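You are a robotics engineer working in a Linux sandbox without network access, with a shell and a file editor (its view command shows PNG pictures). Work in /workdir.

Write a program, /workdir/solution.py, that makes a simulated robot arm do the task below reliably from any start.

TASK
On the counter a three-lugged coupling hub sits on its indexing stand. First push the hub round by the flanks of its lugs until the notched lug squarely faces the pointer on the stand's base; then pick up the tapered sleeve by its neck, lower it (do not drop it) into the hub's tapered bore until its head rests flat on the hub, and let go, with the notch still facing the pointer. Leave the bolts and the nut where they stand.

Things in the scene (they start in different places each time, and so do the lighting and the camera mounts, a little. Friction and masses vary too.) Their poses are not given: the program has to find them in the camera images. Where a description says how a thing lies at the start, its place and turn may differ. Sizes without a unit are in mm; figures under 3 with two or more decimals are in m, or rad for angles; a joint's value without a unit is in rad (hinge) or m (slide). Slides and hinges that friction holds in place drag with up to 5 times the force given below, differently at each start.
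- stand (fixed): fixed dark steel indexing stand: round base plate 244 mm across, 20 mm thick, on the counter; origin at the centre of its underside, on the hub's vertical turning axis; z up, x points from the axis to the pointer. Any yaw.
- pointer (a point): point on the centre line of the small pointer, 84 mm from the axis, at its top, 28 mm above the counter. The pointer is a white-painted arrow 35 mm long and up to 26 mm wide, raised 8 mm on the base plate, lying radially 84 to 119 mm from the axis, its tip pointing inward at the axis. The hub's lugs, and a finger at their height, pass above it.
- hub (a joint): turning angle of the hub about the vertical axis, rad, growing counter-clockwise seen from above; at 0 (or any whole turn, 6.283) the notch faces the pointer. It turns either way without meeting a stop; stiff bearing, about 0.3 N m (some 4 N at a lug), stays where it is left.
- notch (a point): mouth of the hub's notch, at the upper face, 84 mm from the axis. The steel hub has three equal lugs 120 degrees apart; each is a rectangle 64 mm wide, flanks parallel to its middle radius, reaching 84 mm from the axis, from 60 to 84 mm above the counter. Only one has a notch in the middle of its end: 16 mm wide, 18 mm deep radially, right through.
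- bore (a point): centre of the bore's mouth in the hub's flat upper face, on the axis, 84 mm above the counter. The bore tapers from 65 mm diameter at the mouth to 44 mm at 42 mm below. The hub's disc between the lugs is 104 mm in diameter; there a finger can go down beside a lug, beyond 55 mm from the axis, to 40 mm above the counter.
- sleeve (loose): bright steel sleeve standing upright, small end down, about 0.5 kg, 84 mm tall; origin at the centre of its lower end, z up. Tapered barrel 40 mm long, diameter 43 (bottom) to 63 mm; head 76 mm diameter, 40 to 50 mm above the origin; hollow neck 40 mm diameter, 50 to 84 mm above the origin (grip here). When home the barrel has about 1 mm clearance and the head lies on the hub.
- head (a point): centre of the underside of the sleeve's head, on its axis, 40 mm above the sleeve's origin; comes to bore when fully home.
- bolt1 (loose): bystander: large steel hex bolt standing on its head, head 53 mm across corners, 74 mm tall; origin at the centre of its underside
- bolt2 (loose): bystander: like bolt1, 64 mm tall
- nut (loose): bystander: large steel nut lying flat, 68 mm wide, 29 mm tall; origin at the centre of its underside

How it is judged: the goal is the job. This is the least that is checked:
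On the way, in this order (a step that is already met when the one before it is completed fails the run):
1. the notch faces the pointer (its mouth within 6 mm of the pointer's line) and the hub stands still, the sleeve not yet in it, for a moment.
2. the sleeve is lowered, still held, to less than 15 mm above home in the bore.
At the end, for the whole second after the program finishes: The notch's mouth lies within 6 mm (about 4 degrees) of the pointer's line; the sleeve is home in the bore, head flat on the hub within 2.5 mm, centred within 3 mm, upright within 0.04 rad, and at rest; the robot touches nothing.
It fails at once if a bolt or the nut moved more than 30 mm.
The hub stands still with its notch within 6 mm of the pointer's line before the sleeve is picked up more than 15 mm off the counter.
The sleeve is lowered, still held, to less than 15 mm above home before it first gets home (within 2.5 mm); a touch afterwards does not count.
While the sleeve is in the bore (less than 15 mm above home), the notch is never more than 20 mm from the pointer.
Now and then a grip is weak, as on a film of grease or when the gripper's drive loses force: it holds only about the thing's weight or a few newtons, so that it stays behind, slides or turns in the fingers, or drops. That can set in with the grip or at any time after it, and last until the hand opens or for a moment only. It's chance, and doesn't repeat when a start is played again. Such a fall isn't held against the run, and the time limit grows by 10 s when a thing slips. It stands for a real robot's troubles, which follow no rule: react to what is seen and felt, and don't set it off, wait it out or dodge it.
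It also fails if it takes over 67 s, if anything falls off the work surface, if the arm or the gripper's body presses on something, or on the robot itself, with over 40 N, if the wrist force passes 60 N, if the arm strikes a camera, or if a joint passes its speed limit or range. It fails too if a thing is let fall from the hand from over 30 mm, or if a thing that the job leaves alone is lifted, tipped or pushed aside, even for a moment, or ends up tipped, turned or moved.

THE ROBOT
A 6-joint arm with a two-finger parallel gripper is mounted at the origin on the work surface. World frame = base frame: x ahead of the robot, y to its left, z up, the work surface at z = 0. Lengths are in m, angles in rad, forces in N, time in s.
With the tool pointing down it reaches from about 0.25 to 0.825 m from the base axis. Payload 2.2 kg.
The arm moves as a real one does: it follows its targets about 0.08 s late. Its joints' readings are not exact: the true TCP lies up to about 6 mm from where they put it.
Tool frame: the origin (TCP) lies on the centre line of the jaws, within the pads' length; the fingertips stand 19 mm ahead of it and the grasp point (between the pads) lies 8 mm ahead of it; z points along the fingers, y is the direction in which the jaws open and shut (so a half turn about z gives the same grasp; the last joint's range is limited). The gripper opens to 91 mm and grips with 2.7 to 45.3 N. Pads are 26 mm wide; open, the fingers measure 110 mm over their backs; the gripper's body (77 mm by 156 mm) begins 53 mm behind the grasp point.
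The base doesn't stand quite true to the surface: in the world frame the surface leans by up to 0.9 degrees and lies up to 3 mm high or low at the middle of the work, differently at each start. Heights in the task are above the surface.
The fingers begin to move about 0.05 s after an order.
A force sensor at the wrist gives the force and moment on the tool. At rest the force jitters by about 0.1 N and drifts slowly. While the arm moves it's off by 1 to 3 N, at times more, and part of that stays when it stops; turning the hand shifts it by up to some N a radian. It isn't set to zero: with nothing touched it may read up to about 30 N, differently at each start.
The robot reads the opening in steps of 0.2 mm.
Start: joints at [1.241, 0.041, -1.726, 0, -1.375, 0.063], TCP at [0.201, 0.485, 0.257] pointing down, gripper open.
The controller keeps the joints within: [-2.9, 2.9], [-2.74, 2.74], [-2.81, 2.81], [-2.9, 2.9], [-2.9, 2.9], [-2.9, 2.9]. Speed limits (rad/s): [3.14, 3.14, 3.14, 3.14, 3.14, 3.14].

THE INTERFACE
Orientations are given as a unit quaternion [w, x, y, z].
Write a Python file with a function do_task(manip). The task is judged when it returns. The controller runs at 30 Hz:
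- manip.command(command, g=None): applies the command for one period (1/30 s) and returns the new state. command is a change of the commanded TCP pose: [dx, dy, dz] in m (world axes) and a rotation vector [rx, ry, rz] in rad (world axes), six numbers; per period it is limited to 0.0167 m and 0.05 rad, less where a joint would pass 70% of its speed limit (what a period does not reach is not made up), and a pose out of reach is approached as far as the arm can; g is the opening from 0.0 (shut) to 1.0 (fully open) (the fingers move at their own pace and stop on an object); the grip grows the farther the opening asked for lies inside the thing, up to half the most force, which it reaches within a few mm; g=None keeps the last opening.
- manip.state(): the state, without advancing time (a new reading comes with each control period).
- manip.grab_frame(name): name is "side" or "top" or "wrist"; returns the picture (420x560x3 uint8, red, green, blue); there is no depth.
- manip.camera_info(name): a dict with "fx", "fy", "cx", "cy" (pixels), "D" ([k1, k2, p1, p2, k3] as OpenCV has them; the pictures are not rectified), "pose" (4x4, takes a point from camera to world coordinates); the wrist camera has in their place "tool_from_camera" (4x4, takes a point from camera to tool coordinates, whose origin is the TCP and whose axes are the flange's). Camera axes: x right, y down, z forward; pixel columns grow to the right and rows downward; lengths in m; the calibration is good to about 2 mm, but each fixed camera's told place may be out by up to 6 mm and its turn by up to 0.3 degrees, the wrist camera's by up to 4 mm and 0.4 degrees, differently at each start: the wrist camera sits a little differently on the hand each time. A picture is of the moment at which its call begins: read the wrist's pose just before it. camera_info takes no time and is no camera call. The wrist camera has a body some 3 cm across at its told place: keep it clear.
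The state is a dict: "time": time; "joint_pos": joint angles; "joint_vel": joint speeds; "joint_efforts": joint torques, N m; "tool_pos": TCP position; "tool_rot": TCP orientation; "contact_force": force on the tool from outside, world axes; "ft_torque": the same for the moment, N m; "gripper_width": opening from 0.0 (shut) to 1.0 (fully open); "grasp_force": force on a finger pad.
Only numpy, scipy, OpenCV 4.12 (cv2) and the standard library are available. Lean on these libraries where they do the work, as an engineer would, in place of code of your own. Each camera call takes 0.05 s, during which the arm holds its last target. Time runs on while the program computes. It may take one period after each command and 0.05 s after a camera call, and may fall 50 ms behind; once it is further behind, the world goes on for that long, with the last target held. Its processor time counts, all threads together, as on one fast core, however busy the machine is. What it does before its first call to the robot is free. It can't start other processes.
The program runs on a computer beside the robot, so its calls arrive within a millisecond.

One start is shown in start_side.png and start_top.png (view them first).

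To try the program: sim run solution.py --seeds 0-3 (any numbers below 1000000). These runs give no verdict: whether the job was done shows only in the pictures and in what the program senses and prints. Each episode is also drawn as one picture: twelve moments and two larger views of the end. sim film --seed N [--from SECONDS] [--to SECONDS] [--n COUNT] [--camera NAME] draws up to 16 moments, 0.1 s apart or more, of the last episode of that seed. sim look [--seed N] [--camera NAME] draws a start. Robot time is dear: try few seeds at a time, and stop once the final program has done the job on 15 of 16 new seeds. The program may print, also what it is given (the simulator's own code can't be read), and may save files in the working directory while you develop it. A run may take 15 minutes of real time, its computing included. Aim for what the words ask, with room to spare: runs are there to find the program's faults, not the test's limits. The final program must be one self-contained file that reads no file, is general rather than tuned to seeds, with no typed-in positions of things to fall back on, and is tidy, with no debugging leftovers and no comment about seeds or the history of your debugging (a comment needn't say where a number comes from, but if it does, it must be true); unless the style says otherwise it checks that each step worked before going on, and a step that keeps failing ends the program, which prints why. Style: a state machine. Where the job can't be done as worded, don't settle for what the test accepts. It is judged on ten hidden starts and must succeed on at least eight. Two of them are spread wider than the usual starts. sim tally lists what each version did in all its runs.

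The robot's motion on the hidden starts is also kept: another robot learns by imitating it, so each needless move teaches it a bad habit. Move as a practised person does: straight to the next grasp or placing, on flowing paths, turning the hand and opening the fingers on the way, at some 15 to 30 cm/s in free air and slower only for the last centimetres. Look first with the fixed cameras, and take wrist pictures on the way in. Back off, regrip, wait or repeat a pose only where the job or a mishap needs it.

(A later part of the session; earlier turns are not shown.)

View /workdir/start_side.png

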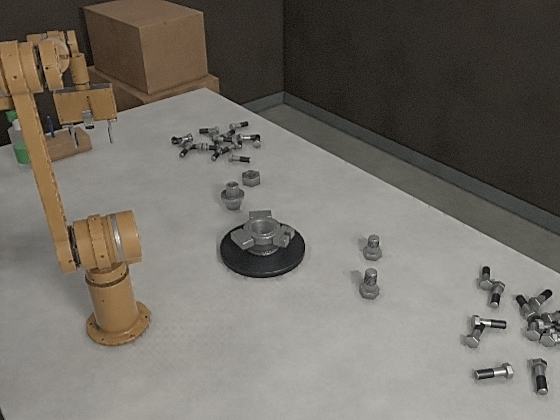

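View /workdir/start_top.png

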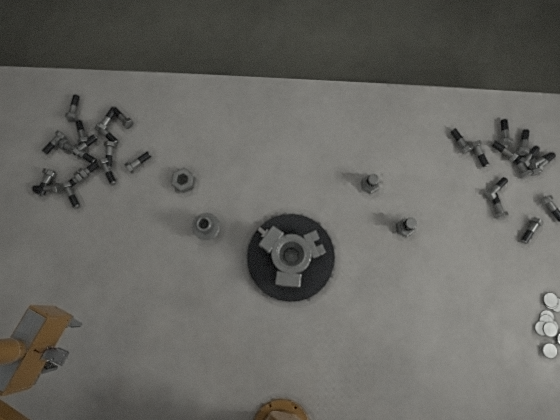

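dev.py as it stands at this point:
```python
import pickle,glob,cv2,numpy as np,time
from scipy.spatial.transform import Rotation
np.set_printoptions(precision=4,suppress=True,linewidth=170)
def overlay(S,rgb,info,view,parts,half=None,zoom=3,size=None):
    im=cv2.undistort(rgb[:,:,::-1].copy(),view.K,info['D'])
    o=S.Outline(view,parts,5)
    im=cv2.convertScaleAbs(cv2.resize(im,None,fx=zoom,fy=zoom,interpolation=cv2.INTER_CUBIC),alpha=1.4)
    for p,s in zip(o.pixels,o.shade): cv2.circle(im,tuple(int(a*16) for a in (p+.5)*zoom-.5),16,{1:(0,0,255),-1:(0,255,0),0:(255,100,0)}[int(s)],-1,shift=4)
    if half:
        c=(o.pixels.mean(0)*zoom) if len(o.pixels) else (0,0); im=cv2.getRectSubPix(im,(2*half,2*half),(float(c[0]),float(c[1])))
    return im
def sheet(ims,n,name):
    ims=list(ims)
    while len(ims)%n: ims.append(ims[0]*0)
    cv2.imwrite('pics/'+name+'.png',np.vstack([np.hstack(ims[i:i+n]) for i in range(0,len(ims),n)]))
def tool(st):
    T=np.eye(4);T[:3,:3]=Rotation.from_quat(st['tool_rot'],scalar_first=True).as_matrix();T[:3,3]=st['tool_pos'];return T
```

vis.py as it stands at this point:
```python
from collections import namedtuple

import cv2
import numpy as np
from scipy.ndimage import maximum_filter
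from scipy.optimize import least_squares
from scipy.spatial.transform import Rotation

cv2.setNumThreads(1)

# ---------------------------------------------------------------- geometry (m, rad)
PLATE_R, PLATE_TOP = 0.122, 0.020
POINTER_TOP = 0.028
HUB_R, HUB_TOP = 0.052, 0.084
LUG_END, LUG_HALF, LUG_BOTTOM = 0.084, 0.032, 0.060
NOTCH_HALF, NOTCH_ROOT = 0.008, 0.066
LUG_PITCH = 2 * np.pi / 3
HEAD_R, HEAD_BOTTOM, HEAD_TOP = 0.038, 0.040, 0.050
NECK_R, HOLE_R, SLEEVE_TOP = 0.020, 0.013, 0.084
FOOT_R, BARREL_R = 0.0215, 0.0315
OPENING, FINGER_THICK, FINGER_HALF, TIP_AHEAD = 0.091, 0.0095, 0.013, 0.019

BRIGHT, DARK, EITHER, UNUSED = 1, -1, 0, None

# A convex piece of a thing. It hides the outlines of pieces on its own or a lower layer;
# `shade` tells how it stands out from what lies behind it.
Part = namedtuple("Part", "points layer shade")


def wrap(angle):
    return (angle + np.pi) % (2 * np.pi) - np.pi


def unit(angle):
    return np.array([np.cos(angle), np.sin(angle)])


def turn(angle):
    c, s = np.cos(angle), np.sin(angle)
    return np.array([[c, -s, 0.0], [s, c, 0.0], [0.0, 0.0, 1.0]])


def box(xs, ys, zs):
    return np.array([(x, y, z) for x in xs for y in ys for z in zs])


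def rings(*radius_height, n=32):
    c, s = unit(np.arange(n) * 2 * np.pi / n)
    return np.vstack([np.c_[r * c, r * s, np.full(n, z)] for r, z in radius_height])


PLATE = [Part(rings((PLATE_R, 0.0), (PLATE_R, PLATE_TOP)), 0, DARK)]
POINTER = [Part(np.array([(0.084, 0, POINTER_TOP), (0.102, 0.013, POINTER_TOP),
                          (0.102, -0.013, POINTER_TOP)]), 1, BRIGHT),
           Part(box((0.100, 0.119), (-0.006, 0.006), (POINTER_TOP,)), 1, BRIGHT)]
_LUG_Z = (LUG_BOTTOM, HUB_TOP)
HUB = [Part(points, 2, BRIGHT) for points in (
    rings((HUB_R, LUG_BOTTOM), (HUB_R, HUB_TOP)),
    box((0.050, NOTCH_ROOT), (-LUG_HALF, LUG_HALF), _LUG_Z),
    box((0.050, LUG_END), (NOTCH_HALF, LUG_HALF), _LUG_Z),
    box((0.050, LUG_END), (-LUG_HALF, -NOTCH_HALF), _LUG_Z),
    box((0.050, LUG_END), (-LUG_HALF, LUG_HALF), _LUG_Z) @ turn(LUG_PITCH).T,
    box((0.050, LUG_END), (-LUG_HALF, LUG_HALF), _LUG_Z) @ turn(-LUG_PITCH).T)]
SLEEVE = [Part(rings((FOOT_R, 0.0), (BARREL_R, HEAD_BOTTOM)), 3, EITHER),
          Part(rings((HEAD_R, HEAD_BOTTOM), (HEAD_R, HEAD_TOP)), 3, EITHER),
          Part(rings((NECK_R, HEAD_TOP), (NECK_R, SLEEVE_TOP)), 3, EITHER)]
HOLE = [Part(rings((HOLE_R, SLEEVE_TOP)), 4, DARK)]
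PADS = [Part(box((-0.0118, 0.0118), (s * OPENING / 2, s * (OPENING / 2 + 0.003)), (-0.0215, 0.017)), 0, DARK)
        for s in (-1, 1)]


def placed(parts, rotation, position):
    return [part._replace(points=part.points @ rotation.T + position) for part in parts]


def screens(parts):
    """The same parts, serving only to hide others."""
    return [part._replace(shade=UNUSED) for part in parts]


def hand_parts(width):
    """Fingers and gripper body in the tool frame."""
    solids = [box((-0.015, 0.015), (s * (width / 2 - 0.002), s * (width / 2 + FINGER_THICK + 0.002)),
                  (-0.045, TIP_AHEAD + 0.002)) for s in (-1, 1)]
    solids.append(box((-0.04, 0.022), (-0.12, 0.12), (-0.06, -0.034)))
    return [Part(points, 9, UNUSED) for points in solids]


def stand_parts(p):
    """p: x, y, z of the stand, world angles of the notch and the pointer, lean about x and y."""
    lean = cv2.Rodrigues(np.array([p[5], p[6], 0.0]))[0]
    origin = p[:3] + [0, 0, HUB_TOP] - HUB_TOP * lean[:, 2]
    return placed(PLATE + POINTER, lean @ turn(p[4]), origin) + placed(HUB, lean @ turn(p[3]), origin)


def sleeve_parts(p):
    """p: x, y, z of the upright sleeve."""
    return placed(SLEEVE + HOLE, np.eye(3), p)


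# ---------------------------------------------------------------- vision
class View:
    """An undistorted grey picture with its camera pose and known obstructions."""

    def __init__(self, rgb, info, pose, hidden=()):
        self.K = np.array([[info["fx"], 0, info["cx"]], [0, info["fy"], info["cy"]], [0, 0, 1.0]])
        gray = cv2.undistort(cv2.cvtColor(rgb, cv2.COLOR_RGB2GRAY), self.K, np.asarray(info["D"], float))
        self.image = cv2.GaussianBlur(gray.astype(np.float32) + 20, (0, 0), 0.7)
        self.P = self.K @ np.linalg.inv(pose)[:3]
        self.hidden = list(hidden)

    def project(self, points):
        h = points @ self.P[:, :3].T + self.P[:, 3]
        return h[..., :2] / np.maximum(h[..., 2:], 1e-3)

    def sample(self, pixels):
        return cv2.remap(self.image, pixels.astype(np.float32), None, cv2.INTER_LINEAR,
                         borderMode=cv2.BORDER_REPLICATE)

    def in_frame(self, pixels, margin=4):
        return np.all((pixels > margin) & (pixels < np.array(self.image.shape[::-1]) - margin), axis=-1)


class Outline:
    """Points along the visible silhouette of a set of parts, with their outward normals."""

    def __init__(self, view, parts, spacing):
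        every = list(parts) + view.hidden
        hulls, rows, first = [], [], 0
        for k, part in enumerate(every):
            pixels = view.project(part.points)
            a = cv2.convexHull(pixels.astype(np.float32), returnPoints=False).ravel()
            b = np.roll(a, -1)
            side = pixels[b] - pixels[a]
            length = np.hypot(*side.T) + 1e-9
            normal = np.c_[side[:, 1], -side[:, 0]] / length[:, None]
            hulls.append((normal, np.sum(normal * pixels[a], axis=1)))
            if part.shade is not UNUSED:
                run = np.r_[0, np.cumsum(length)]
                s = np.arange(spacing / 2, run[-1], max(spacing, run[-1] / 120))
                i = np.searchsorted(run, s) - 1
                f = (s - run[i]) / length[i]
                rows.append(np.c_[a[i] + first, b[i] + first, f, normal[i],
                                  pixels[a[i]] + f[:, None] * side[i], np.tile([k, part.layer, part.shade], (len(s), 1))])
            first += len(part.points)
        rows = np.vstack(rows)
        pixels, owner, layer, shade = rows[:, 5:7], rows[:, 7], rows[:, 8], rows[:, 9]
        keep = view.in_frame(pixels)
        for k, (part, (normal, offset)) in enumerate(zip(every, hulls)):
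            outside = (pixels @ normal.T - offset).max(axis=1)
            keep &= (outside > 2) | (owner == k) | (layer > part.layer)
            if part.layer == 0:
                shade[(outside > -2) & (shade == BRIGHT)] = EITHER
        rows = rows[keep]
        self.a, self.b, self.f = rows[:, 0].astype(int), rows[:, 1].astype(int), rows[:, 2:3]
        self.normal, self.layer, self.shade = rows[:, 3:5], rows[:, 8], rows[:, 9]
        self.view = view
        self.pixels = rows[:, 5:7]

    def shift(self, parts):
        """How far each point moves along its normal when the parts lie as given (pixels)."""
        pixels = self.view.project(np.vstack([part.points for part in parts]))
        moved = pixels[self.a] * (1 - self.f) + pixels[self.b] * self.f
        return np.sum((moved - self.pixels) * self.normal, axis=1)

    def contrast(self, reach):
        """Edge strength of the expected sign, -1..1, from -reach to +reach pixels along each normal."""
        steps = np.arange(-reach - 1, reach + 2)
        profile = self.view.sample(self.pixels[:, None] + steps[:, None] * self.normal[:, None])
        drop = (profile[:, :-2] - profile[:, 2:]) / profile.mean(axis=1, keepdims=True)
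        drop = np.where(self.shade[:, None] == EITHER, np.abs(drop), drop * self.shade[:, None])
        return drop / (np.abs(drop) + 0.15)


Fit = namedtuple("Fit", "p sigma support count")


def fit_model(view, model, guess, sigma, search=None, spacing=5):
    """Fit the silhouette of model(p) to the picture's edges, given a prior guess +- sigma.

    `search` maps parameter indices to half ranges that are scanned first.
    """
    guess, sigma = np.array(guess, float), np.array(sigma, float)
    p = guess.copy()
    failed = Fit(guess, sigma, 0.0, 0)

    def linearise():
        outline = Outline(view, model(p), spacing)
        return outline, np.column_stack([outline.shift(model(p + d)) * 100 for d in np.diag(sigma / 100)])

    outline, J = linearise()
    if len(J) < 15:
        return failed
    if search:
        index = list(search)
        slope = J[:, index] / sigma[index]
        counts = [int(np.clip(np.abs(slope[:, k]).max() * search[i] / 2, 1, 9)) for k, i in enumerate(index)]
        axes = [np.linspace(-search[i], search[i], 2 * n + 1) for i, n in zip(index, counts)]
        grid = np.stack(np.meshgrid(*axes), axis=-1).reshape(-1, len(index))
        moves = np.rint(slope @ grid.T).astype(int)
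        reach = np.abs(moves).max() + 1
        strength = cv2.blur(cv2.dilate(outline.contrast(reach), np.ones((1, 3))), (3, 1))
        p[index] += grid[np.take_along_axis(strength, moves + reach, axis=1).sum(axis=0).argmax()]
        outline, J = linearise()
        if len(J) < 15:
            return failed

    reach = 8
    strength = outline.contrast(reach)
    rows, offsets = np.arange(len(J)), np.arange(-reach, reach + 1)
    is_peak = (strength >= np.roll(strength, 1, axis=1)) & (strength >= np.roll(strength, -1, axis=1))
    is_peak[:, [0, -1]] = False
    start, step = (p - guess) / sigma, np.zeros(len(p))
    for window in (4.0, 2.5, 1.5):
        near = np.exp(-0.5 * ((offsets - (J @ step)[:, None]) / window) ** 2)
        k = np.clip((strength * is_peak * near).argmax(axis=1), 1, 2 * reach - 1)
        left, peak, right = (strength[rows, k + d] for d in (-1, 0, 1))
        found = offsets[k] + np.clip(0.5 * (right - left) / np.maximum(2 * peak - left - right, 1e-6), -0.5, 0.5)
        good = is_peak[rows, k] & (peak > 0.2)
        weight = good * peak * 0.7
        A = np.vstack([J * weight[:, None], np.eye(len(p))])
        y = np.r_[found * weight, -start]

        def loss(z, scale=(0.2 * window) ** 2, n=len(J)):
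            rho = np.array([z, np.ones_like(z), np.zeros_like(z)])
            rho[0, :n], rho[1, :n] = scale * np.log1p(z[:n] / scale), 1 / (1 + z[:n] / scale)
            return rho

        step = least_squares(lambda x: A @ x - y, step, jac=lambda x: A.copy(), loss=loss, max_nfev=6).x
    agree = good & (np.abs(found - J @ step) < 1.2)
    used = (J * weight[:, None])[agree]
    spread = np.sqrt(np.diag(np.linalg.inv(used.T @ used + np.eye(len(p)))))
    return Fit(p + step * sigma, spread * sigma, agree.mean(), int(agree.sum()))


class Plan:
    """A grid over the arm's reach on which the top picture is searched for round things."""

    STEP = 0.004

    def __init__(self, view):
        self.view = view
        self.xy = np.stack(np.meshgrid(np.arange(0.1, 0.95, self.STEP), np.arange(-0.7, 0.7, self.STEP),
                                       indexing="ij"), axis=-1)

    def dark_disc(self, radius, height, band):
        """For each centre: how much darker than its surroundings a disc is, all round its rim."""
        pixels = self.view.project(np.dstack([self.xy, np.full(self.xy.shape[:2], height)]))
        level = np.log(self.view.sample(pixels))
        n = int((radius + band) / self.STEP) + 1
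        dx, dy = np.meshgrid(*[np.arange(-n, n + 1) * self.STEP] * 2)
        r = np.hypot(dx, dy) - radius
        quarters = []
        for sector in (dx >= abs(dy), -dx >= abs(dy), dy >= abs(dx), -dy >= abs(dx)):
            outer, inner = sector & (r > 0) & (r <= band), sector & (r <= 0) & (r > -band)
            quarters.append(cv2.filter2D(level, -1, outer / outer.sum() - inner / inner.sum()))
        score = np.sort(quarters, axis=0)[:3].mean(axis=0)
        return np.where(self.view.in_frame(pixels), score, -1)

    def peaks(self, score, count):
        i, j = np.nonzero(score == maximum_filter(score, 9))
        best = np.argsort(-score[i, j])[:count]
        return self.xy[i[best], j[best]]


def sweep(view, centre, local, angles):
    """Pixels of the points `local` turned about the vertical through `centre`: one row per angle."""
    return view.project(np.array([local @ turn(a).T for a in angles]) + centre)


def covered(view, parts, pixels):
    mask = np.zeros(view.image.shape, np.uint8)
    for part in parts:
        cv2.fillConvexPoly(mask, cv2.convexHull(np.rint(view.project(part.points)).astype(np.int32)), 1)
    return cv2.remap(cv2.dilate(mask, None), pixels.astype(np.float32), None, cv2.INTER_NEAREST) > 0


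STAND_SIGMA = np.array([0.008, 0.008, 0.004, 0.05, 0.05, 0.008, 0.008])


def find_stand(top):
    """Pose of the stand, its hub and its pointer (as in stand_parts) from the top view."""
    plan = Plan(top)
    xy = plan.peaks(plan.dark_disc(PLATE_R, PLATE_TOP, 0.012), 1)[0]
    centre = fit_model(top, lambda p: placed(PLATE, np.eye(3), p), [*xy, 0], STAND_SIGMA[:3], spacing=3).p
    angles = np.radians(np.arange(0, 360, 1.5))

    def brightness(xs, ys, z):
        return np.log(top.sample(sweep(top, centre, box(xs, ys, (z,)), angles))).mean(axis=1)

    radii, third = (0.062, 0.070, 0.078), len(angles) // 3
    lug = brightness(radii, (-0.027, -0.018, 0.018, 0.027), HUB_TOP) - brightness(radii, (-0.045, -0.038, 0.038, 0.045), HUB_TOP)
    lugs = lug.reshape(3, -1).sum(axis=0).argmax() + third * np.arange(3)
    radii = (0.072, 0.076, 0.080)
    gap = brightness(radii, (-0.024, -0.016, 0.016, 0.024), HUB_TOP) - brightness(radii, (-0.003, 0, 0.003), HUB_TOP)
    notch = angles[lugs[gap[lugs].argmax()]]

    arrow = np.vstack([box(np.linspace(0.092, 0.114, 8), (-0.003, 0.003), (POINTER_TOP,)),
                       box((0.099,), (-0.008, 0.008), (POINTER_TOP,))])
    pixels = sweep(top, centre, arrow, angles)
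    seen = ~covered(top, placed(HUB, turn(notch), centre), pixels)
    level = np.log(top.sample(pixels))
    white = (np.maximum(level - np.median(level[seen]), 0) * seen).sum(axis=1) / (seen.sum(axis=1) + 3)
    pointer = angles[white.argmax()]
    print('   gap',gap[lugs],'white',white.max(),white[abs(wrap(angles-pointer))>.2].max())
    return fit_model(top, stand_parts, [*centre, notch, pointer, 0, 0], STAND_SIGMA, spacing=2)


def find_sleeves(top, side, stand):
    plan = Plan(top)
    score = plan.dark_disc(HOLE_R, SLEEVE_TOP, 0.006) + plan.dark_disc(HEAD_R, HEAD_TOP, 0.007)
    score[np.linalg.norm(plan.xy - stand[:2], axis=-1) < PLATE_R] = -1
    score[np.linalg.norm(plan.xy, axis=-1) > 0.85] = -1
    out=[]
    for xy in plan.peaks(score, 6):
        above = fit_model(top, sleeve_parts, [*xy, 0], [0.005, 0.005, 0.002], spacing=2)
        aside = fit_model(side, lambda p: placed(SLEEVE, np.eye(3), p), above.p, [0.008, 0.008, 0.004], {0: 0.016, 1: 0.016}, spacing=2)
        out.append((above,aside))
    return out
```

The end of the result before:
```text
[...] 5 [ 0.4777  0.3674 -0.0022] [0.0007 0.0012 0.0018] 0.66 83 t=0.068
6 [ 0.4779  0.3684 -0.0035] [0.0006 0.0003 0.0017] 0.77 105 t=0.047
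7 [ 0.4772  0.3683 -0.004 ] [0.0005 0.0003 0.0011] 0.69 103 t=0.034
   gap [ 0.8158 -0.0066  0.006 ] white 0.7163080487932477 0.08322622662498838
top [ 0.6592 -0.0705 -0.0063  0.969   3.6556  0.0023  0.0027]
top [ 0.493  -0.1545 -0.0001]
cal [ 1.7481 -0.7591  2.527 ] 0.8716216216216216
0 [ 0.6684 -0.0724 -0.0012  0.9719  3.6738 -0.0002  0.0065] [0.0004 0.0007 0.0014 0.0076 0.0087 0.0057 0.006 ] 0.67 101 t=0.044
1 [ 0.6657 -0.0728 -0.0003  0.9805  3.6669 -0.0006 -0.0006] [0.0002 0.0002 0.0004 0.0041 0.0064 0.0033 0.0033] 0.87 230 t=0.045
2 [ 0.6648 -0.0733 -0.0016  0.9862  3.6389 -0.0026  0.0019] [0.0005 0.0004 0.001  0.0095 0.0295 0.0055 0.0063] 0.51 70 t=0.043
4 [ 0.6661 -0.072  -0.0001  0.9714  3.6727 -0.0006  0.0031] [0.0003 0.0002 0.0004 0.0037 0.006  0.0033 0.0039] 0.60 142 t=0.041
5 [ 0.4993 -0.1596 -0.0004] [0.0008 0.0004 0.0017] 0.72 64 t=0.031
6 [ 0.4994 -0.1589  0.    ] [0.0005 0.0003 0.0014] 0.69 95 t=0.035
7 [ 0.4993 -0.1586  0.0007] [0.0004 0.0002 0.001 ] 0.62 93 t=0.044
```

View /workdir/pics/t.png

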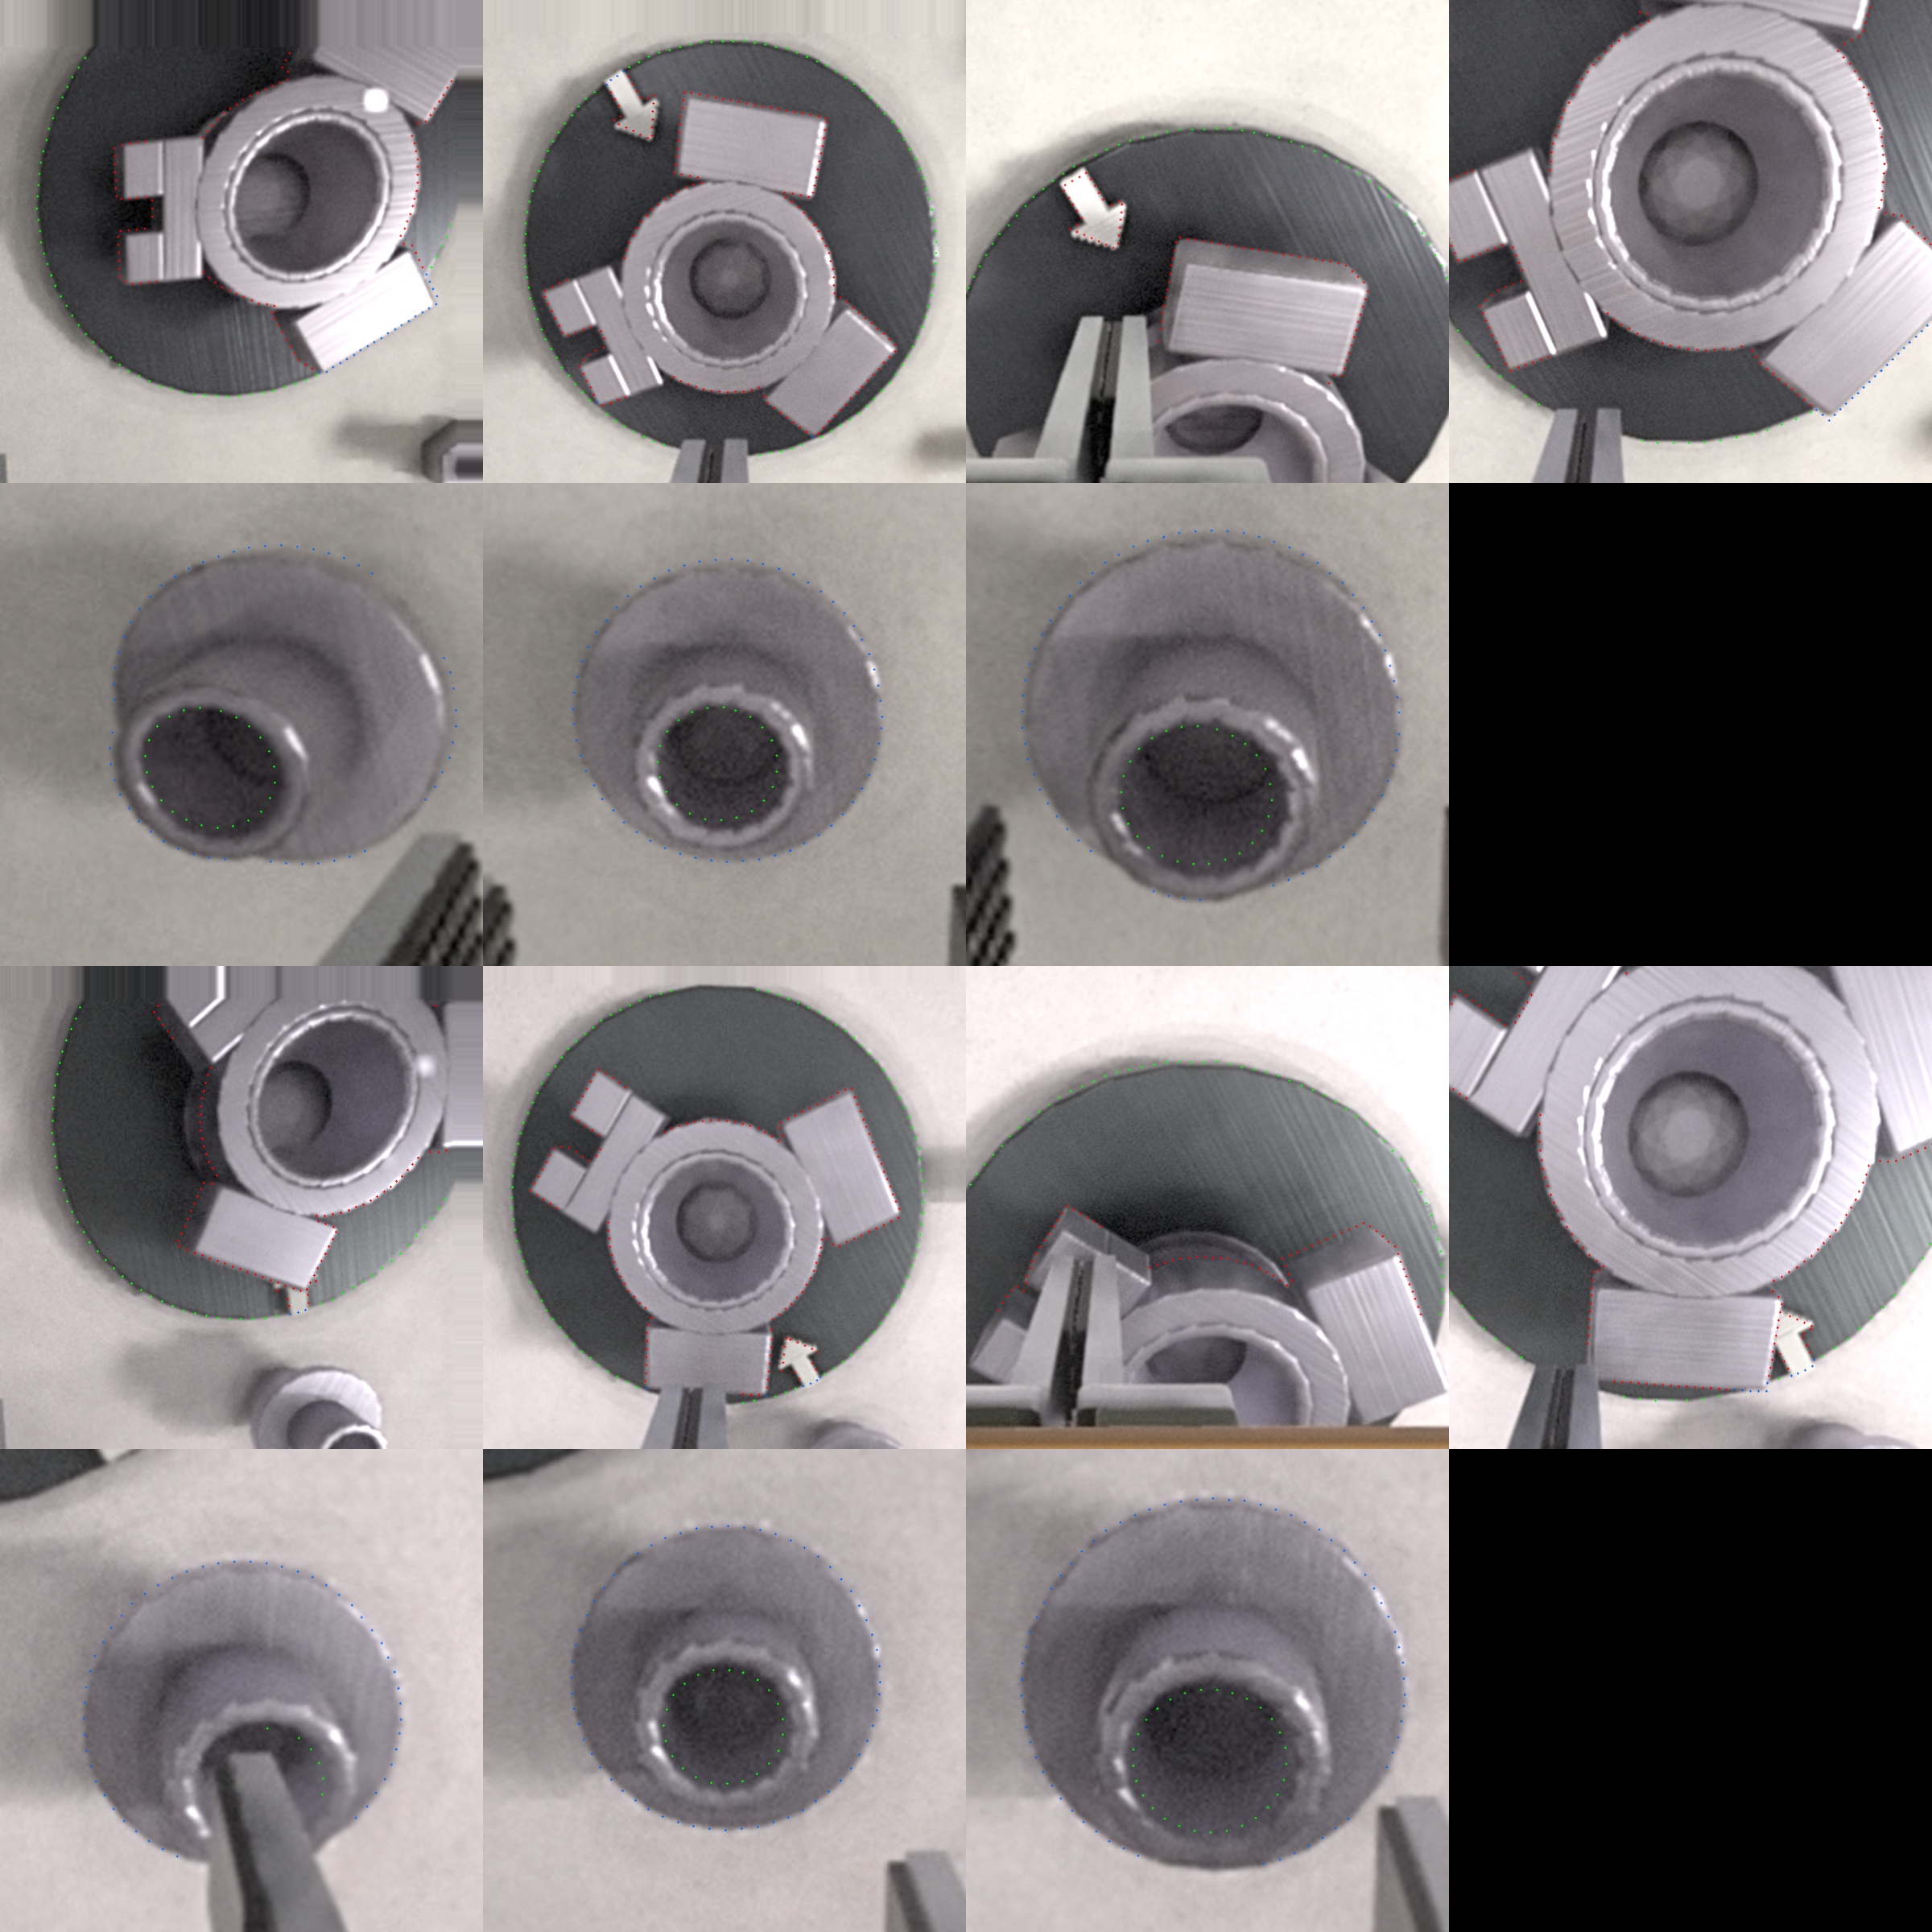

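```bash
cd /workdir; python3 - <<'E'
s=open('vis.py').read()
s=s.replace("0.020, 0.013, 0.084","0.020, 0.0137, 0.084")
s=s.replace("    print('   gap',gap[lugs],'white',white.max(),white[abs(wrap(angles-pointer))>.2].max())\n","")
a=s.index("def find_sleeves")
s=s[:a]+'''def find_sleeve(top, side, stand):
    """Origin of the sleeve standing on the counter, or None: a dark hole in a head, of the right profile."""
    plan = Plan(top)
    score = plan.dark_disc(HOLE_R, SLEEVE_TOP, 0.006) + plan.dark_disc(HEAD_R, HEAD_TOP, 0.007)
    score[np.linalg.norm(plan.xy - stand[:2], axis=-1) < PLATE_R] = -1
    best, best_support = None, 1.15
    for xy in plan.peaks(score, 8):
        above = fit_model(top, sleeve_parts, [*xy, 0], [0.005, 0.005, 0.002], spacing=2)
        aside = fit_model(side, lambda p: placed(SLEEVE, np.eye(3), p), above.p, [0.008, 0.008, 0.004],
                          {0: 0.016, 1: 0.016}, spacing=2)
        if above.support + aside.support > best_support:
            best, best_support = above.p, above.support + aside.support
        if best_support > 1.6:
            break
    return best
'''
s=s.replace('''    def __init__(self, rgb, info, pose, hidden=()):
        self.K = np.array([[info["fx"], 0, info["cx"]], [0, info["fy"], info["cy"]], [0, 0, 1.0]])
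        gray = cv2.undistort(cv2.cvtColor(rgb, cv2.COLOR_RGB2GRAY), self.K, np.asarray(info["D"], float))
''','''    def __init__(self, rgb, lens, pose, hidden=()):
        self.K = lens.K
        gray = cv2.remap(cv2.cvtColor(rgb, cv2.COLOR_RGB2GRAY), *lens.maps, cv2.INTER_LINEAR,
                         borderMode=cv2.BORDER_REPLICATE)
''')
s=s.replace('''class View:''','''class Lens:
    def __init__(self, info):
        self.K = np.array([[info["fx"], 0, info["cx"]], [0, info["fy"], info["cy"]], [0, 0, 1.0]])
        self.maps = cv2.initUndistortRectifyMap(self.K, np.asarray(info["D"], float), None, self.K,
                                                (560, 420), cv2.CV_32FC1)


class View:''')
s+='''

# ---------------------------------------------------------------- motion
DT = 1 / 30
LAG = 0.08
SPEED, ACCEL = 0.28, 0.8
TURN_RATE = 1.35
YAW_SPAN = 2.65          # usable hand yaw either side of the arm's bearing
DOWN = Rotation.from_euler("x", np.pi)


def hand_rotation(yaw):
    return Rotation.from_euler("z", yaw) * DOWN


def bearing(point):
    return np.arctan2(point[1], point[0])


def rounded(points, corners):
    """A dense path through the points whose inner corners are cut by (before, after) lengths."""
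    points = np.array(points, float)
    t = np.linspace(0, 1, 30)[:, None]
    pieces, last = [], points[0]
    for k, (before, after) in enumerate(corners, 1):
        corner = points[k]
        back, ahead = last - corner, points[k + 1] - corner
        share = 1.0 if k == len(corners) else 0.5
        a = corner + back * min(1.0, before / (np.linalg.norm(back) + 1e-9))
        b = corner + ahead * min(share, after / (np.linalg.norm(ahead) + 1e-9))
        pieces += [last + t * (a - last), (1 - t) ** 2 * a + 2 * t * (1 - t) * corner + t ** 2 * b]
        last = b
    path = np.vstack(pieces + [last + t * (points[-1] - last)])
    run = np.r_[0, np.cumsum(np.linalg.norm(np.diff(path, axis=0), axis=1))]
    even = np.linspace(0, run[-1], max(8, int(run[-1] / 0.002)))
    return np.column_stack([np.interp(even, run, column) for column in path.T])


def timed(path, yaw_from, yaw_to, turning=(0.0, 0.03), slow=(0.03, 0.10), end_speed=0.0):
    """Poses (x, y, z, yaw), one per period, along an evenly spaced path.

    The hand turns between turning[0] after the start and turning[1] before the end;
    the last slow[0] of the way is taken at no more than slow[1].
    """
    ds = np.linalg.norm(path[1] - path[0]) + 1e-9
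    s = np.arange(len(path)) * ds
    span = max(s[-1] - sum(turning), s[-1] / 2)
    rate = gaussian_filter1d(1.0 * (np.abs(s - min(turning[0], s[-1] / 4) - span / 2) <= span / 2), 4)
    yaw = yaw_from + (yaw_to - yaw_from) * (np.cumsum(rate) - rate[0]) / (rate.sum() - rate[0])
    bend = np.linalg.norm(np.gradient(np.gradient(path, ds, axis=0), ds, axis=0), axis=1)
    v = np.minimum.reduce([np.where(s[-1] - s < slow[0], slow[1], SPEED), np.sqrt(ACCEL / (bend + 1e-6)),
                           TURN_RATE / (np.abs(np.gradient(yaw, ds)) + 1e-6)])
    v[0], v[-1] = 0.0, end_speed
    gain = 2 * ACCEL * s
    v = np.sqrt(np.minimum(np.minimum.accumulate(v ** 2 - gain) + gain,
                           np.minimum.accumulate((v ** 2 + gain)[::-1])[::-1] - gain).clip(0))
    t = np.r_[0, np.cumsum(2 * ds / (v[1:] + v[:-1]))]
    ticks = np.linspace(0, t[-1], int(np.ceil(t[-1] / DT)) + 1)[1:]
    return np.column_stack([np.interp(ticks, t, column) for column in (*path.T, yaw)])


class Arm:
    """Tracks a reference pose (x, y, z, yaw), trimming out the joints' friction and sag."""

    def __init__(self, manip):
        self.manip = manip
        self.state = manip.state()
        self.sent_pos, self.sent_rot = self.pos.copy(), self.rot
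        heading = bearing(self.rot.apply([1, 0, 0]))
        self.ref = np.r_[self.pos, bearing(self.pos) + wrap(heading - bearing(self.pos))]
        self.history = deque([np.r_[self.time, self.ref]], maxlen=8)
        self.trim = np.zeros(6)
        self.opening = OPENING
        self.forces = deque([self.state["contact_force"]], maxlen=12)
        self.aim = np.zeros(4)

    @property
    def time(self):
        return self.state["time"]

    @property
    def pos(self):
        return np.asarray(self.state["tool_pos"])

    @property
    def rot(self):
        return Rotation.from_quat(self.state["tool_rot"], scalar_first=True)

    @property
    def width(self):
        return self.state["gripper_width"] * OPENING

    def force(self, periods=2):
        """The wrist force averaged over the latest periods."""
        return np.mean(list(self.forces)[-periods:], axis=0)

    def step(self, ref=None, trimming=True):
        """One control period towards `ref`."""
        if trimming:
            times, *columns = np.array(self.history).T
            due = [np.interp(self.time - LAG, times, column) for column in columns]
            error = np.r_[due[:3] - self.pos, (hand_rotation(due[3]) * self.rot.inv()).as_rotvec()]
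            self.trim = np.clip(self.trim + 0.12 * np.clip(error, -0.004, 0.004), -0.025, 0.025)
        if ref is not None:
            self.ref = np.array(ref, float)
        move = self.ref[:3] + self.trim[:3] - self.sent_pos
        spin = (Rotation.from_rotvec(self.trim[3:]) * hand_rotation(self.ref[3]) * self.sent_rot.inv()).as_rotvec()
        move *= min(1.0, 0.015 / (np.linalg.norm(move) + 1e-12))
        spin *= min(1.0, 0.049 / (np.linalg.norm(spin) + 1e-12))
        self.sent_pos = self.sent_pos + move
        self.sent_rot = Rotation.from_rotvec(spin) * self.sent_rot
        self.state = self.manip.command(np.r_[move, spin], self.opening / OPENING)
        self.history.append(np.r_[self.time, self.ref])
        self.forces.append(self.state["contact_force"])

    def wait(self, periods, trimming=True):
        for _ in range(periods):
            self.step(trimming=trimming)

    def follow(self, poses):
        """Run through the poses, yielding the way left after each period.

        Setting `aim` meanwhile shifts the rest of the path smoothly by that much.
        """
        self.aim = np.zeros(4)
        eased = shift = np.zeros(4)
        steps = np.linalg.norm(np.diff(poses[:, :3], axis=0), axis=1)
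        for pose, left in zip(poses, np.r_[np.cumsum(steps[::-1])[::-1], 0]):
            eased = eased + 0.4 * (self.aim - eased)
            shift = shift + 0.4 * (eased - shift)
            self.step(pose + shift)
            yield left

    def travel(self, via, corners, yaw, **timing):
        """Follow a rounded path from here through the points `via`, ending at the given yaw."""
        return self.follow(timed(rounded([self.ref[:3], *via], corners), self.ref[3], yaw, **timing))

    def go(self, *via, corners=(), yaw=None):
        for _ in self.travel(via, corners, self.ref[3] if yaw is None else yaw, slow=(0.0, SPEED)):
            pass


class Eyes:
    def __init__(self, arm):
        self.arm, self.manip = arm, arm.manip
        self.info = {name: self.manip.camera_info(name) for name in ("top", "side", "wrist")}
        self.lens = {name: Lens(info) for name, info in self.info.items()}
        self.mount = np.array(self.info["wrist"]["tool_from_camera"], float)

    def fixed(self, name):
        return View(self.manip.grab_frame(name), self.lens[name], np.asarray(self.info[name]["pose"]))

    def wrist(self):
        self.arm.state = self.manip.state()
        rgb = self.manip.grab_frame("wrist")
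        tool = np.eye(4)
        tool[:3, :3], tool[:3, 3] = self.arm.rot.as_matrix(), self.arm.pos
        return View(rgb, self.lens["wrist"], tool @ self.mount,
                    placed(hand_parts(self.arm.width), tool[:3, :3], tool[:3, 3]))

    def calibrate(self):
        """Correct the wrist camera's place on the hand from its picture of the open pads."""
        view = View(self.manip.grab_frame("wrist"), self.lens["wrist"], self.mount)
        fit = fit_model(view, lambda p: placed(PADS, np.eye(3), p), np.zeros(3), [0.003] * 3,
                        {0: 0.005, 1: 0.005, 2: 0.004}, spacing=3)
        if fit.support > 0.55:
            self.mount[:3, 3] -= fit.p


# ---------------------------------------------------------------- the job
PUSH_RADIUS = 0.069                        # the shut fingers' middle, along the lug
PUSH_HEIGHT = 0.058 + TIP_AHEAD            # TCP above the counter
ENTRY_GAP = 0.009                          # between finger and flank on the way down
PUSH_RATE, PUSH_ACCEL = 1.25, 3.5
ALIGNED = 0.03                             # accepted angle between notch and pointer
GRIP_HEIGHT = HEAD_TOP + 0.006 + TIP_AHEAD  # TCP above the sleeve's origin
READY_OPENING = 0.066
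CLEAR_HEIGHT = 0.185                       # TCP height at which the hand crosses the work
CARRY_HEIGHT = HUB_TOP + 0.028             # of the sleeve's lower end
HOME_HEIGHT = HUB_TOP - HEAD_BOTTOM
MAX_VISITS = 4


def up(height):
    return np.array([0.0, 0.0, height])


class Failure(Exception):
    """The job cannot go on."""


class Job:
    """Each state is a method that does one step, checks it and returns the next state."""

    def __init__(self, manip):
        self.arm = Arm(manip)
        self.eyes = Eyes(self.arm)
        self.stand = None        # as in stand_parts
        self.stand_sigma = None
        self.sleeve = None       # origin of the sleeve where it rests
        self.lug = 0.0           # the pushed lug's world angle, less the notch's
        self.sense = 1           # +1 to push counter-clockwise
        self.hang = None         # from the TCP to the held sleeve's origin

    def run(self):
        state, visits = self.survey, Counter()
        while state:
            visits[state] += 1
            if visits[state] > MAX_VISITS:
                raise Failure(f"step '{state.__name__}' was tried {MAX_VISITS} times without success")
            print(f"{self.arm.time:5.1f} s  {state.__name__}")
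            state = state()

    # ---- measuring

    def misalignment(self):
        """The turn that would bring the notch to the pointer."""
        return wrap(self.stand[4] - self.stand[3])

    def see_stand(self, view, place=0.003, angle=0.03):
        """Update the stand from a wrist view, its place and hub angle being known to about this much."""
        sigma = np.r_[[place] * 3, angle, self.stand_sigma[4], 0.006, 0.006]
        search = {0: 2.5 * place, 1: 2.5 * place} if place > 0.004 else {3: 2.5 * angle}
        fit = fit_model(view, stand_parts, self.stand, sigma, search)
        if fit.support < 0.4 or fit.count < 35:
            return False
        self.stand, self.stand_sigma = fit.p, np.maximum(fit.sigma, 0.007 * (np.arange(7) == 4))
        return True

    def see_sleeve(self, view, guess, place):
        """The upright sleeve's origin from a wrist view, or None if it is not near the guess."""
        fit = fit_model(view, sleeve_parts, guess, [place, place, 0.005],
                        {0: 2.5 * place, 1: 2.5 * place, 2: 0.008}, spacing=3)
        return fit.p if fit.support > 0.4 and fit.count > 25 else None

    # ---- turning the hub

    def push_pose(self, lug_angle, gap=0.0):
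        """The shut fingers flat beside the trailing flank of a lug, the camera over the hub."""
        local = [PUSH_RADIUS, -self.sense * (LUG_HALF + FINGER_THICK + gap), PUSH_HEIGHT]
        return np.r_[self.stand[:3] + turn(lug_angle) @ local, lug_angle - np.pi]

    def pushed_angle(self):
        """The lug angle that belongs to the hand's measured place."""
        nominal = self.arm.ref[3] + np.pi
        centre = self.stand[:3]
        return nominal + wrap(bearing(self.arm.pos - centre) - bearing(self.push_pose(nominal)[:3] - centre))

    def survey(self):
        top, side = self.eyes.fixed("top"), self.eyes.fixed("side")
        fit = find_stand(top)
        if fit.support < 0.6:
            return self.survey
        self.stand, self.stand_sigma = fit.p, fit.sigma
        self.sleeve = find_sleeve(top, side, self.stand)
        if self.sleeve is None:
            return self.survey
        self.eyes.calibrate()
        return self.reach_lug if abs(self.misalignment()) > ALIGNED else self.reach_sleeve

    def reach_lug(self):
        arm, needed = self.arm, self.misalignment()
        self.sense = 1 if needed > 0 else -1
        options = []
        for k in range(-6, 7):
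            angle = self.stand[3] + k * LUG_PITCH
            poses = [self.push_pose(angle + share * needed) for share in (0, 0.5, 1)]
            strain = max(abs(pose[3] - bearing(pose)) for pose in poses)
            reach = max(np.hypot(*pose[:2]) for pose in poses)
            options.append((0.5 * abs(poses[0][3] - arm.ref[3]) + strain
                            + 50 * max(0, strain - YAW_SPAN) + 100 * max(0, reach - 0.78), k * LUG_PITCH))
        self.lug = min(options)[1]

        entry = self.push_pose(self.stand[3] + self.lug, ENTRY_GAP)
        above = entry[:3] + up(0.13)
        via, corners = [above, entry[:3]], [(0.14, 0.085)]
        if arm.ref[2] < CLEAR_HEIGHT:
            via, corners = [np.r_[arm.ref[:2], above[2]], *via], [(0.08, 0.1), *corners]
        arm.opening = 0.0
        looks, seen = [0.17, 0.10], False
        for left in arm.travel(via, corners, entry[3], turning=(0.0, 0.06), slow=(0.035, 0.12)):
            if looks and left < looks[0]:
                looks.pop(0)
                seen |= self.see_stand(self.eyes.wrist(), 0.003 if seen else 0.008)
                arm.aim = self.push_pose(self.stand[3] + self.lug, ENTRY_GAP) - entry
            if left > 0.06:
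                free = arm.force(6)
            elif not seen or arm.force()[2] - free[2] > 12:
                arm.go(np.r_[arm.ref[:2], above[2]])
                self.see_stand(self.eyes.wrist(), 0.012)
                return self.reach_lug
        return self.push

    def push(self):
        """Sweep the fingers round the axis, measuring on the way how the hub lies against them."""
        arm = self.arm
        angle = self.stand[3] + self.lug
        goal = angle + self.sense * (self.sense * self.misalignment() % (2 * np.pi))
        if abs(goal - angle) > 1.5 * np.pi:
            goal = angle
        lead, rate, closing = 0.0, 0.0, 0.0      # lead: how far the lug is ahead of where the hand puts it
        looks = [mark for mark in (0.45, 0.14) if mark < abs(goal - angle) - 0.1]
        angle = arm.ref[3] + np.pi
        offset = arm.ref - self.push_pose(angle)
        free, pointer = arm.force(4), self.stand[4]

        def measure():
            view = self.eyes.wrist()
            self.stand[3] = self.pushed_angle() + lead - self.lug
            if not self.see_stand(view):
                return False, lead
            return True, self.stand[3] + self.lug - self.pushed_angle()

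        for _ in range(4):
            while True:
                left = self.sense * (goal + self.stand[4] - pointer - lead - angle)
                if left < 1e-3 and closing >= 1:
                    break
                left = max(left, 0.0)
                rate = min(rate + PUSH_ACCEL * DT, PUSH_RATE, 0.1 + 3.5 * left, left / DT) * min(1, 0.6 + closing)
                angle += self.sense * rate * DT
                closing = min(1.0, closing + DT / 0.3)
                arm.step(self.push_pose(angle) + offset * (1 + np.cos(np.pi * closing)) / 2)
                if np.linalg.norm(arm.force() - free) > 42:
                    return self.leave_lug
                if looks and left < looks[0]:
                    looks.pop(0)
                    _, lead = measure()
            arm.wait(3)
            seen, lead = measure()
            short = self.sense * self.misalignment()
            if seen and short < ALIGNED / 2:
                break
            if seen:
                lead = self.stand[3] + self.lug - angle
        print(f"         notch {1000 * LUG_END * self.misalignment():+.1f} mm from the pointer")
        return self.reach_sleeve if seen and abs(self.misalignment()) < ALIGNED else self.leave_lug

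    def clear_of_lug(self):
        """A point straight up from here, eased away from the flank."""
        away = turn(self.arm.ref[3] + np.pi) @ [0, -self.sense, 0]
        return self.arm.ref[:3] + 0.008 * away + up(0.008)

    def leave_lug(self):
        clear = self.clear_of_lug()
        self.arm.go(clear, clear + up(0.11), corners=[(0.008, 0.01)])
        if not self.see_stand(self.eyes.wrist(), angle=0.15):
            raise Failure("lost sight of the hub")
        return self.reach_lug if abs(self.misalignment()) > ALIGNED else self.reach_sleeve

    # ---- fitting the sleeve

    def reach_sleeve(self):
        arm = self.arm
        grip = self.sleeve + up(GRIP_HEIGHT)
        yaw = np.clip(arm.ref[3], max(map(bearing, (grip, self.stand))) - YAW_SPAN,
                      min(map(bearing, (grip, self.stand))) + YAW_SPAN)
        height = max(CLEAR_HEIGHT, grip[2] + 0.1)
        via, corners = [np.r_[grip[:2], height], grip], [(0.12, 0.065)]
        if arm.width < 0.01 and arm.ref[2] < PUSH_HEIGHT + 0.02:
            clear = self.clear_of_lug()
            via, corners = [clear, np.r_[clear[:2], height], *via], [(0.008, 0.01), (0.065, 0.12), *corners]
        looks, seen = [0.115, 0.07], False
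        for left in arm.travel(via, corners, yaw, turning=(0.05, 0.06), slow=(0.035, 0.10)):
            if arm.pos[2] > HUB_TOP + TIP_AHEAD + 0.012:
                arm.opening = READY_OPENING
            if looks and left < looks[0]:
                looks.pop(0)
                found = self.see_sleeve(self.eyes.wrist(), self.sleeve, 0.003 if seen else 0.008)
                if found is not None:
                    self.sleeve, seen = found, True
                    arm.aim = np.r_[self.sleeve + up(GRIP_HEIGHT) - grip, 0]
            if left > 0.05:
                free = arm.force(6)
            elif not seen or arm.force()[2] - free[2] > 10:
                return self.search
        return self.grip

    def holding(self):
        return abs(self.arm.width - 2 * NECK_R) < 0.005

    def grip(self):
        arm = self.arm
        arm.opening = 2 * NECK_R - 0.015
        for _ in range(24):
            before = arm.width
            arm.step()
            if arm.width < READY_OPENING - 0.01 and abs(arm.width - before) < 0.0003 and arm.state["grasp_force"] > 1:
                break
        arm.wait(2)
        self.hang = self.sleeve - arm.pos
        return self.carry if self.holding() else self.search

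    def carry(self):
        arm = self.arm
        height = self.stand[2] + CARRY_HEIGHT - self.hang[2]

        def mouth():
            return self.stand[:3] + up(HUB_TOP - 0.010) - self.hang

        goal = mouth()
        via = [np.r_[arm.ref[:2], height], np.r_[goal[:2], height], goal]
        checked = aimed = False
        for left in arm.travel(via, [(0.05, 0.07), (0.06, 0.026)], arm.ref[3], slow=(0.025, 0.08), end_speed=0.06):
            if not self.holding():
                return self.search
            if not aimed and left < 0.075:
                aimed = True
                view = self.eyes.wrist()
                found = self.see_sleeve(view, arm.pos + self.hang, 0.002)
                if found is not None:
                    self.hang = found - arm.pos
                view.hidden += screens(sleeve_parts(arm.pos + self.hang))
                self.see_stand(view)
                arm.aim = np.r_[mouth() - goal, 0]
        return self.seat

    def seat(self):
        """Lower the sleeve until the hub carries it, giving way sideways to the taper."""
        arm = self.arm
        free = arm.force(6)
        home = self.stand[2] + HOME_HEIGHT - self.hang[2]
        ref = arm.ref.copy()
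        for _ in range(120):
            load = arm.force() - free
            gap = arm.pos[2] - home
            if not self.holding():
                return self.search
            if load[2] > (7 if gap < 0.003 else 14):
                break
            sideways = np.linalg.norm(load[:2])
            ref[:2] += load[:2] / (sideways + 1e-9) * np.clip(sideways - 2.5, 0, 8) * 0.00006
            ref[2] -= np.clip(4 * (ref[2] - home), 0.015, 0.06) * DT
            arm.step(ref, trimming=gap > 0.008 and load[2] < 3)
        print(f"         sleeve landed {1000 * gap:+.1f} mm from the expected height")
        return self.release

    def release(self):
        arm = self.arm
        arm.opening = READY_OPENING
        for _ in range(30):
            arm.step(trimming=False)
            if arm.width > 2 * NECK_R + 0.012:
                break
        arm.go(arm.ref[:3] + up(0.075))
        return self.inspect

    def inspect(self):
        view = self.eyes.wrist()
        home = self.stand[:3] + up(HOME_HEIGHT)
        found = self.see_sleeve(view, home, 0.003)
        view.hidden += screens(sleeve_parts(home))
        self.see_stand(view)
        print(None if found is None else (found - self.stand[:3] - up(HOME_HEIGHT))*1000, self.misalignment()*84)
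        return None

    def search(self):
        self.arm.wait(20)
        raise Failure("lost the sleeve")


def do_task(manip):
    try:
        Job(manip).run()
        print("done: the notch faces the pointer and the sleeve is home")
    except Failure as failure:
        print(f"stopped: {failure}")
'''
s=s.replace("from collections import namedtuple","from collections import Counter, deque, namedtuple").replace("import maximum_filter","import gaussian_filter1d, maximum_filter")
open('solution.py','w').write(s)
E
cat > hook.py <<'E'

# ---- development recorder
import pickle as _pk, time as _tm, os as _os
_rec={'log':[],'frames':[],'fits':[],'out':[]}
class _M:
    def __init__(s,m): s.m=m
    def state(s): return s.m.state()
    def camera_info(s,n): return s.m.camera_info(n)
    def grab_frame(s,n):
        st=s.m.state();im=s.m.grab_frame(n);_rec['frames'].append((n,st,im,s.m.camera_info(n)));return im
    def command(s,c,g=None):
        g=_tamper(g)
        st=s.m.command(c,g);_rec['log'].append((st,_job.arm.ref.copy(),_job.arm.trim.copy(),g));return st
def _tamper(g): return g
_fm=fit_model
def fit_model(view,model,guess,*a,**k):
    t=_tm.process_time();f=_fm(view,model,guess,*a,**k)
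    _rec['fits'].append((len(_rec['frames'])-1,view.P,[tuple(p) for p in view.hidden],[tuple(p) for p in model(f.p)],np.array(guess),tuple(f),_tm.process_time()-t));return f
_pr=print
def print(*a):
    _rec['out'].append(' '.join(map(str,a)));_pr(*a)
_J=Job
class Job(_J):
    def __init__(s,m):
        global _job;_job=s;super().__init__(m)
_do=do_task
def do_task(m):
    np.set_printoptions(precision=4,suppress=True)
    try:_do(_M(m))
    finally:
        n='%d'%(_tm.time()*1000%1e8);_pr('rec',n)
        for c in('side','wrist'): _rec['frames'].append((c,m.state(),m.grab_frame(c),m.camera_info(c)))
        _pk.dump(_rec,open('/workdir/data/r_%s.pkl'%n,'wb'))
E
cat > go.sh <<'E'
cat solution.py hook.py $2 > devrun.py; sim run devrun.py --seeds $1
E
cat > show.py <<'E'
import sys
from dev import *
import solution as S
r=pickle.load(open('data/r_%s.pkl'%sys.argv[1],'rb'))
ims=[]
for k,P,hid,parts,guess,f,dt in r['fits']:
    n,st,rgb,info=r['frames'][k]
    if n!='wrist':continue
    print('%.2f'%st['time'],f[0],'d',(f[0]-guess)*1000,'%.2f %d %.0fms'%(f[2],f[3],dt*1000))
    v=S.View(rgb,S.Lens(info),np.eye(4),[S.Part(*p) for p in hid]);v.P=P
    im=cv2.resize(overlay(S,rgb,info,v,[S.Part(*p) for p in parts],zoom=2),(700,525),interpolation=cv2.INTER_AREA);cv2.putText(im,'%.2f'%st['time'],(5,20),0,.7,(0,255,255),2);ims.append(im)
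sheet(ims[1:],3,'t')
if len(sys.argv)>2:
    a,b,n=map(float,sys.argv[2:5]);L=r['log'];f0=L[0][0]['contact_force']
    for i in range(1,len(L),int(n)):
        st,ref,trim,g=L[i];p=L[i-1][0]
        if a<=st['time']<=b: print('%.2f'%st['time'],ref,'e',np.round((st['tool_pos']-ref[:3])*1000,1),'trim',np.round(trim*1000,1),'F',np.round(st['contact_force']-f0,1),'w%.1f g%.1f v%.2f'%(st['gripper_width']*91,st['grasp_force'],np.linalg.norm(st['tool_pos']-p['tool_pos'])/(st['time']-p['time'])))
E
sh go.sh 0-1
```

```text
seed 0: ran (12.91 s, 0.07 s of it while the program computed)
  peaks (forces smoothed over 0.04 s; joint_speed as a share of its limit): {'wrist_N': 30.82, 'joint_speed': 0.46}
  printed:
      0.0 s  survey
      0.0 s  reach_lug
      3.2 s  push
             notch -2.1 mm from the pointer
      5.5 s  reach_sleeve
      7.4 s  grip
      7.8 s  carry
      9.5 s  seat
             sleeve landed -1.2 mm from the expected height
     10.6 s  release
     11.5 s  inspect
    [ 1.9448 -0.6975 -1.0364] -2.299672345116308
    done: the notch faces the pointer and the sleeve is home
    rec 15643308
seed 1: ran (14.67 s, 0.07 s of it while the program computed)
  peaks (forces smoothed over 0.04 s; joint_speed as a share of its limit): {'wrist_N': 21.07, 'joint_speed': 0.44}
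  printed:
      0.0 s  survey
      0.0 s  reach_lug
      3.7 s  push
             notch -0.2 mm from the pointer
      6.4 s  reach_sleeve
      8.8 s  grip
      9.2 s  carry
     11.3 s  seat
             sleeve landed -1.4 mm from the expected height
     12.3 s  release
     13.2 s  inspect
    [-2.6535  0.3095 -1.5578] 0.3117332983782717
    done: the notch faces the pointer and the sleeve is home
    rec 15644502
seed 0 drawn, picture: /workdir/pics/film_12_0.png
seed 1 drawn, picture: /workdir/pics/film_12_1.png
2 run
```

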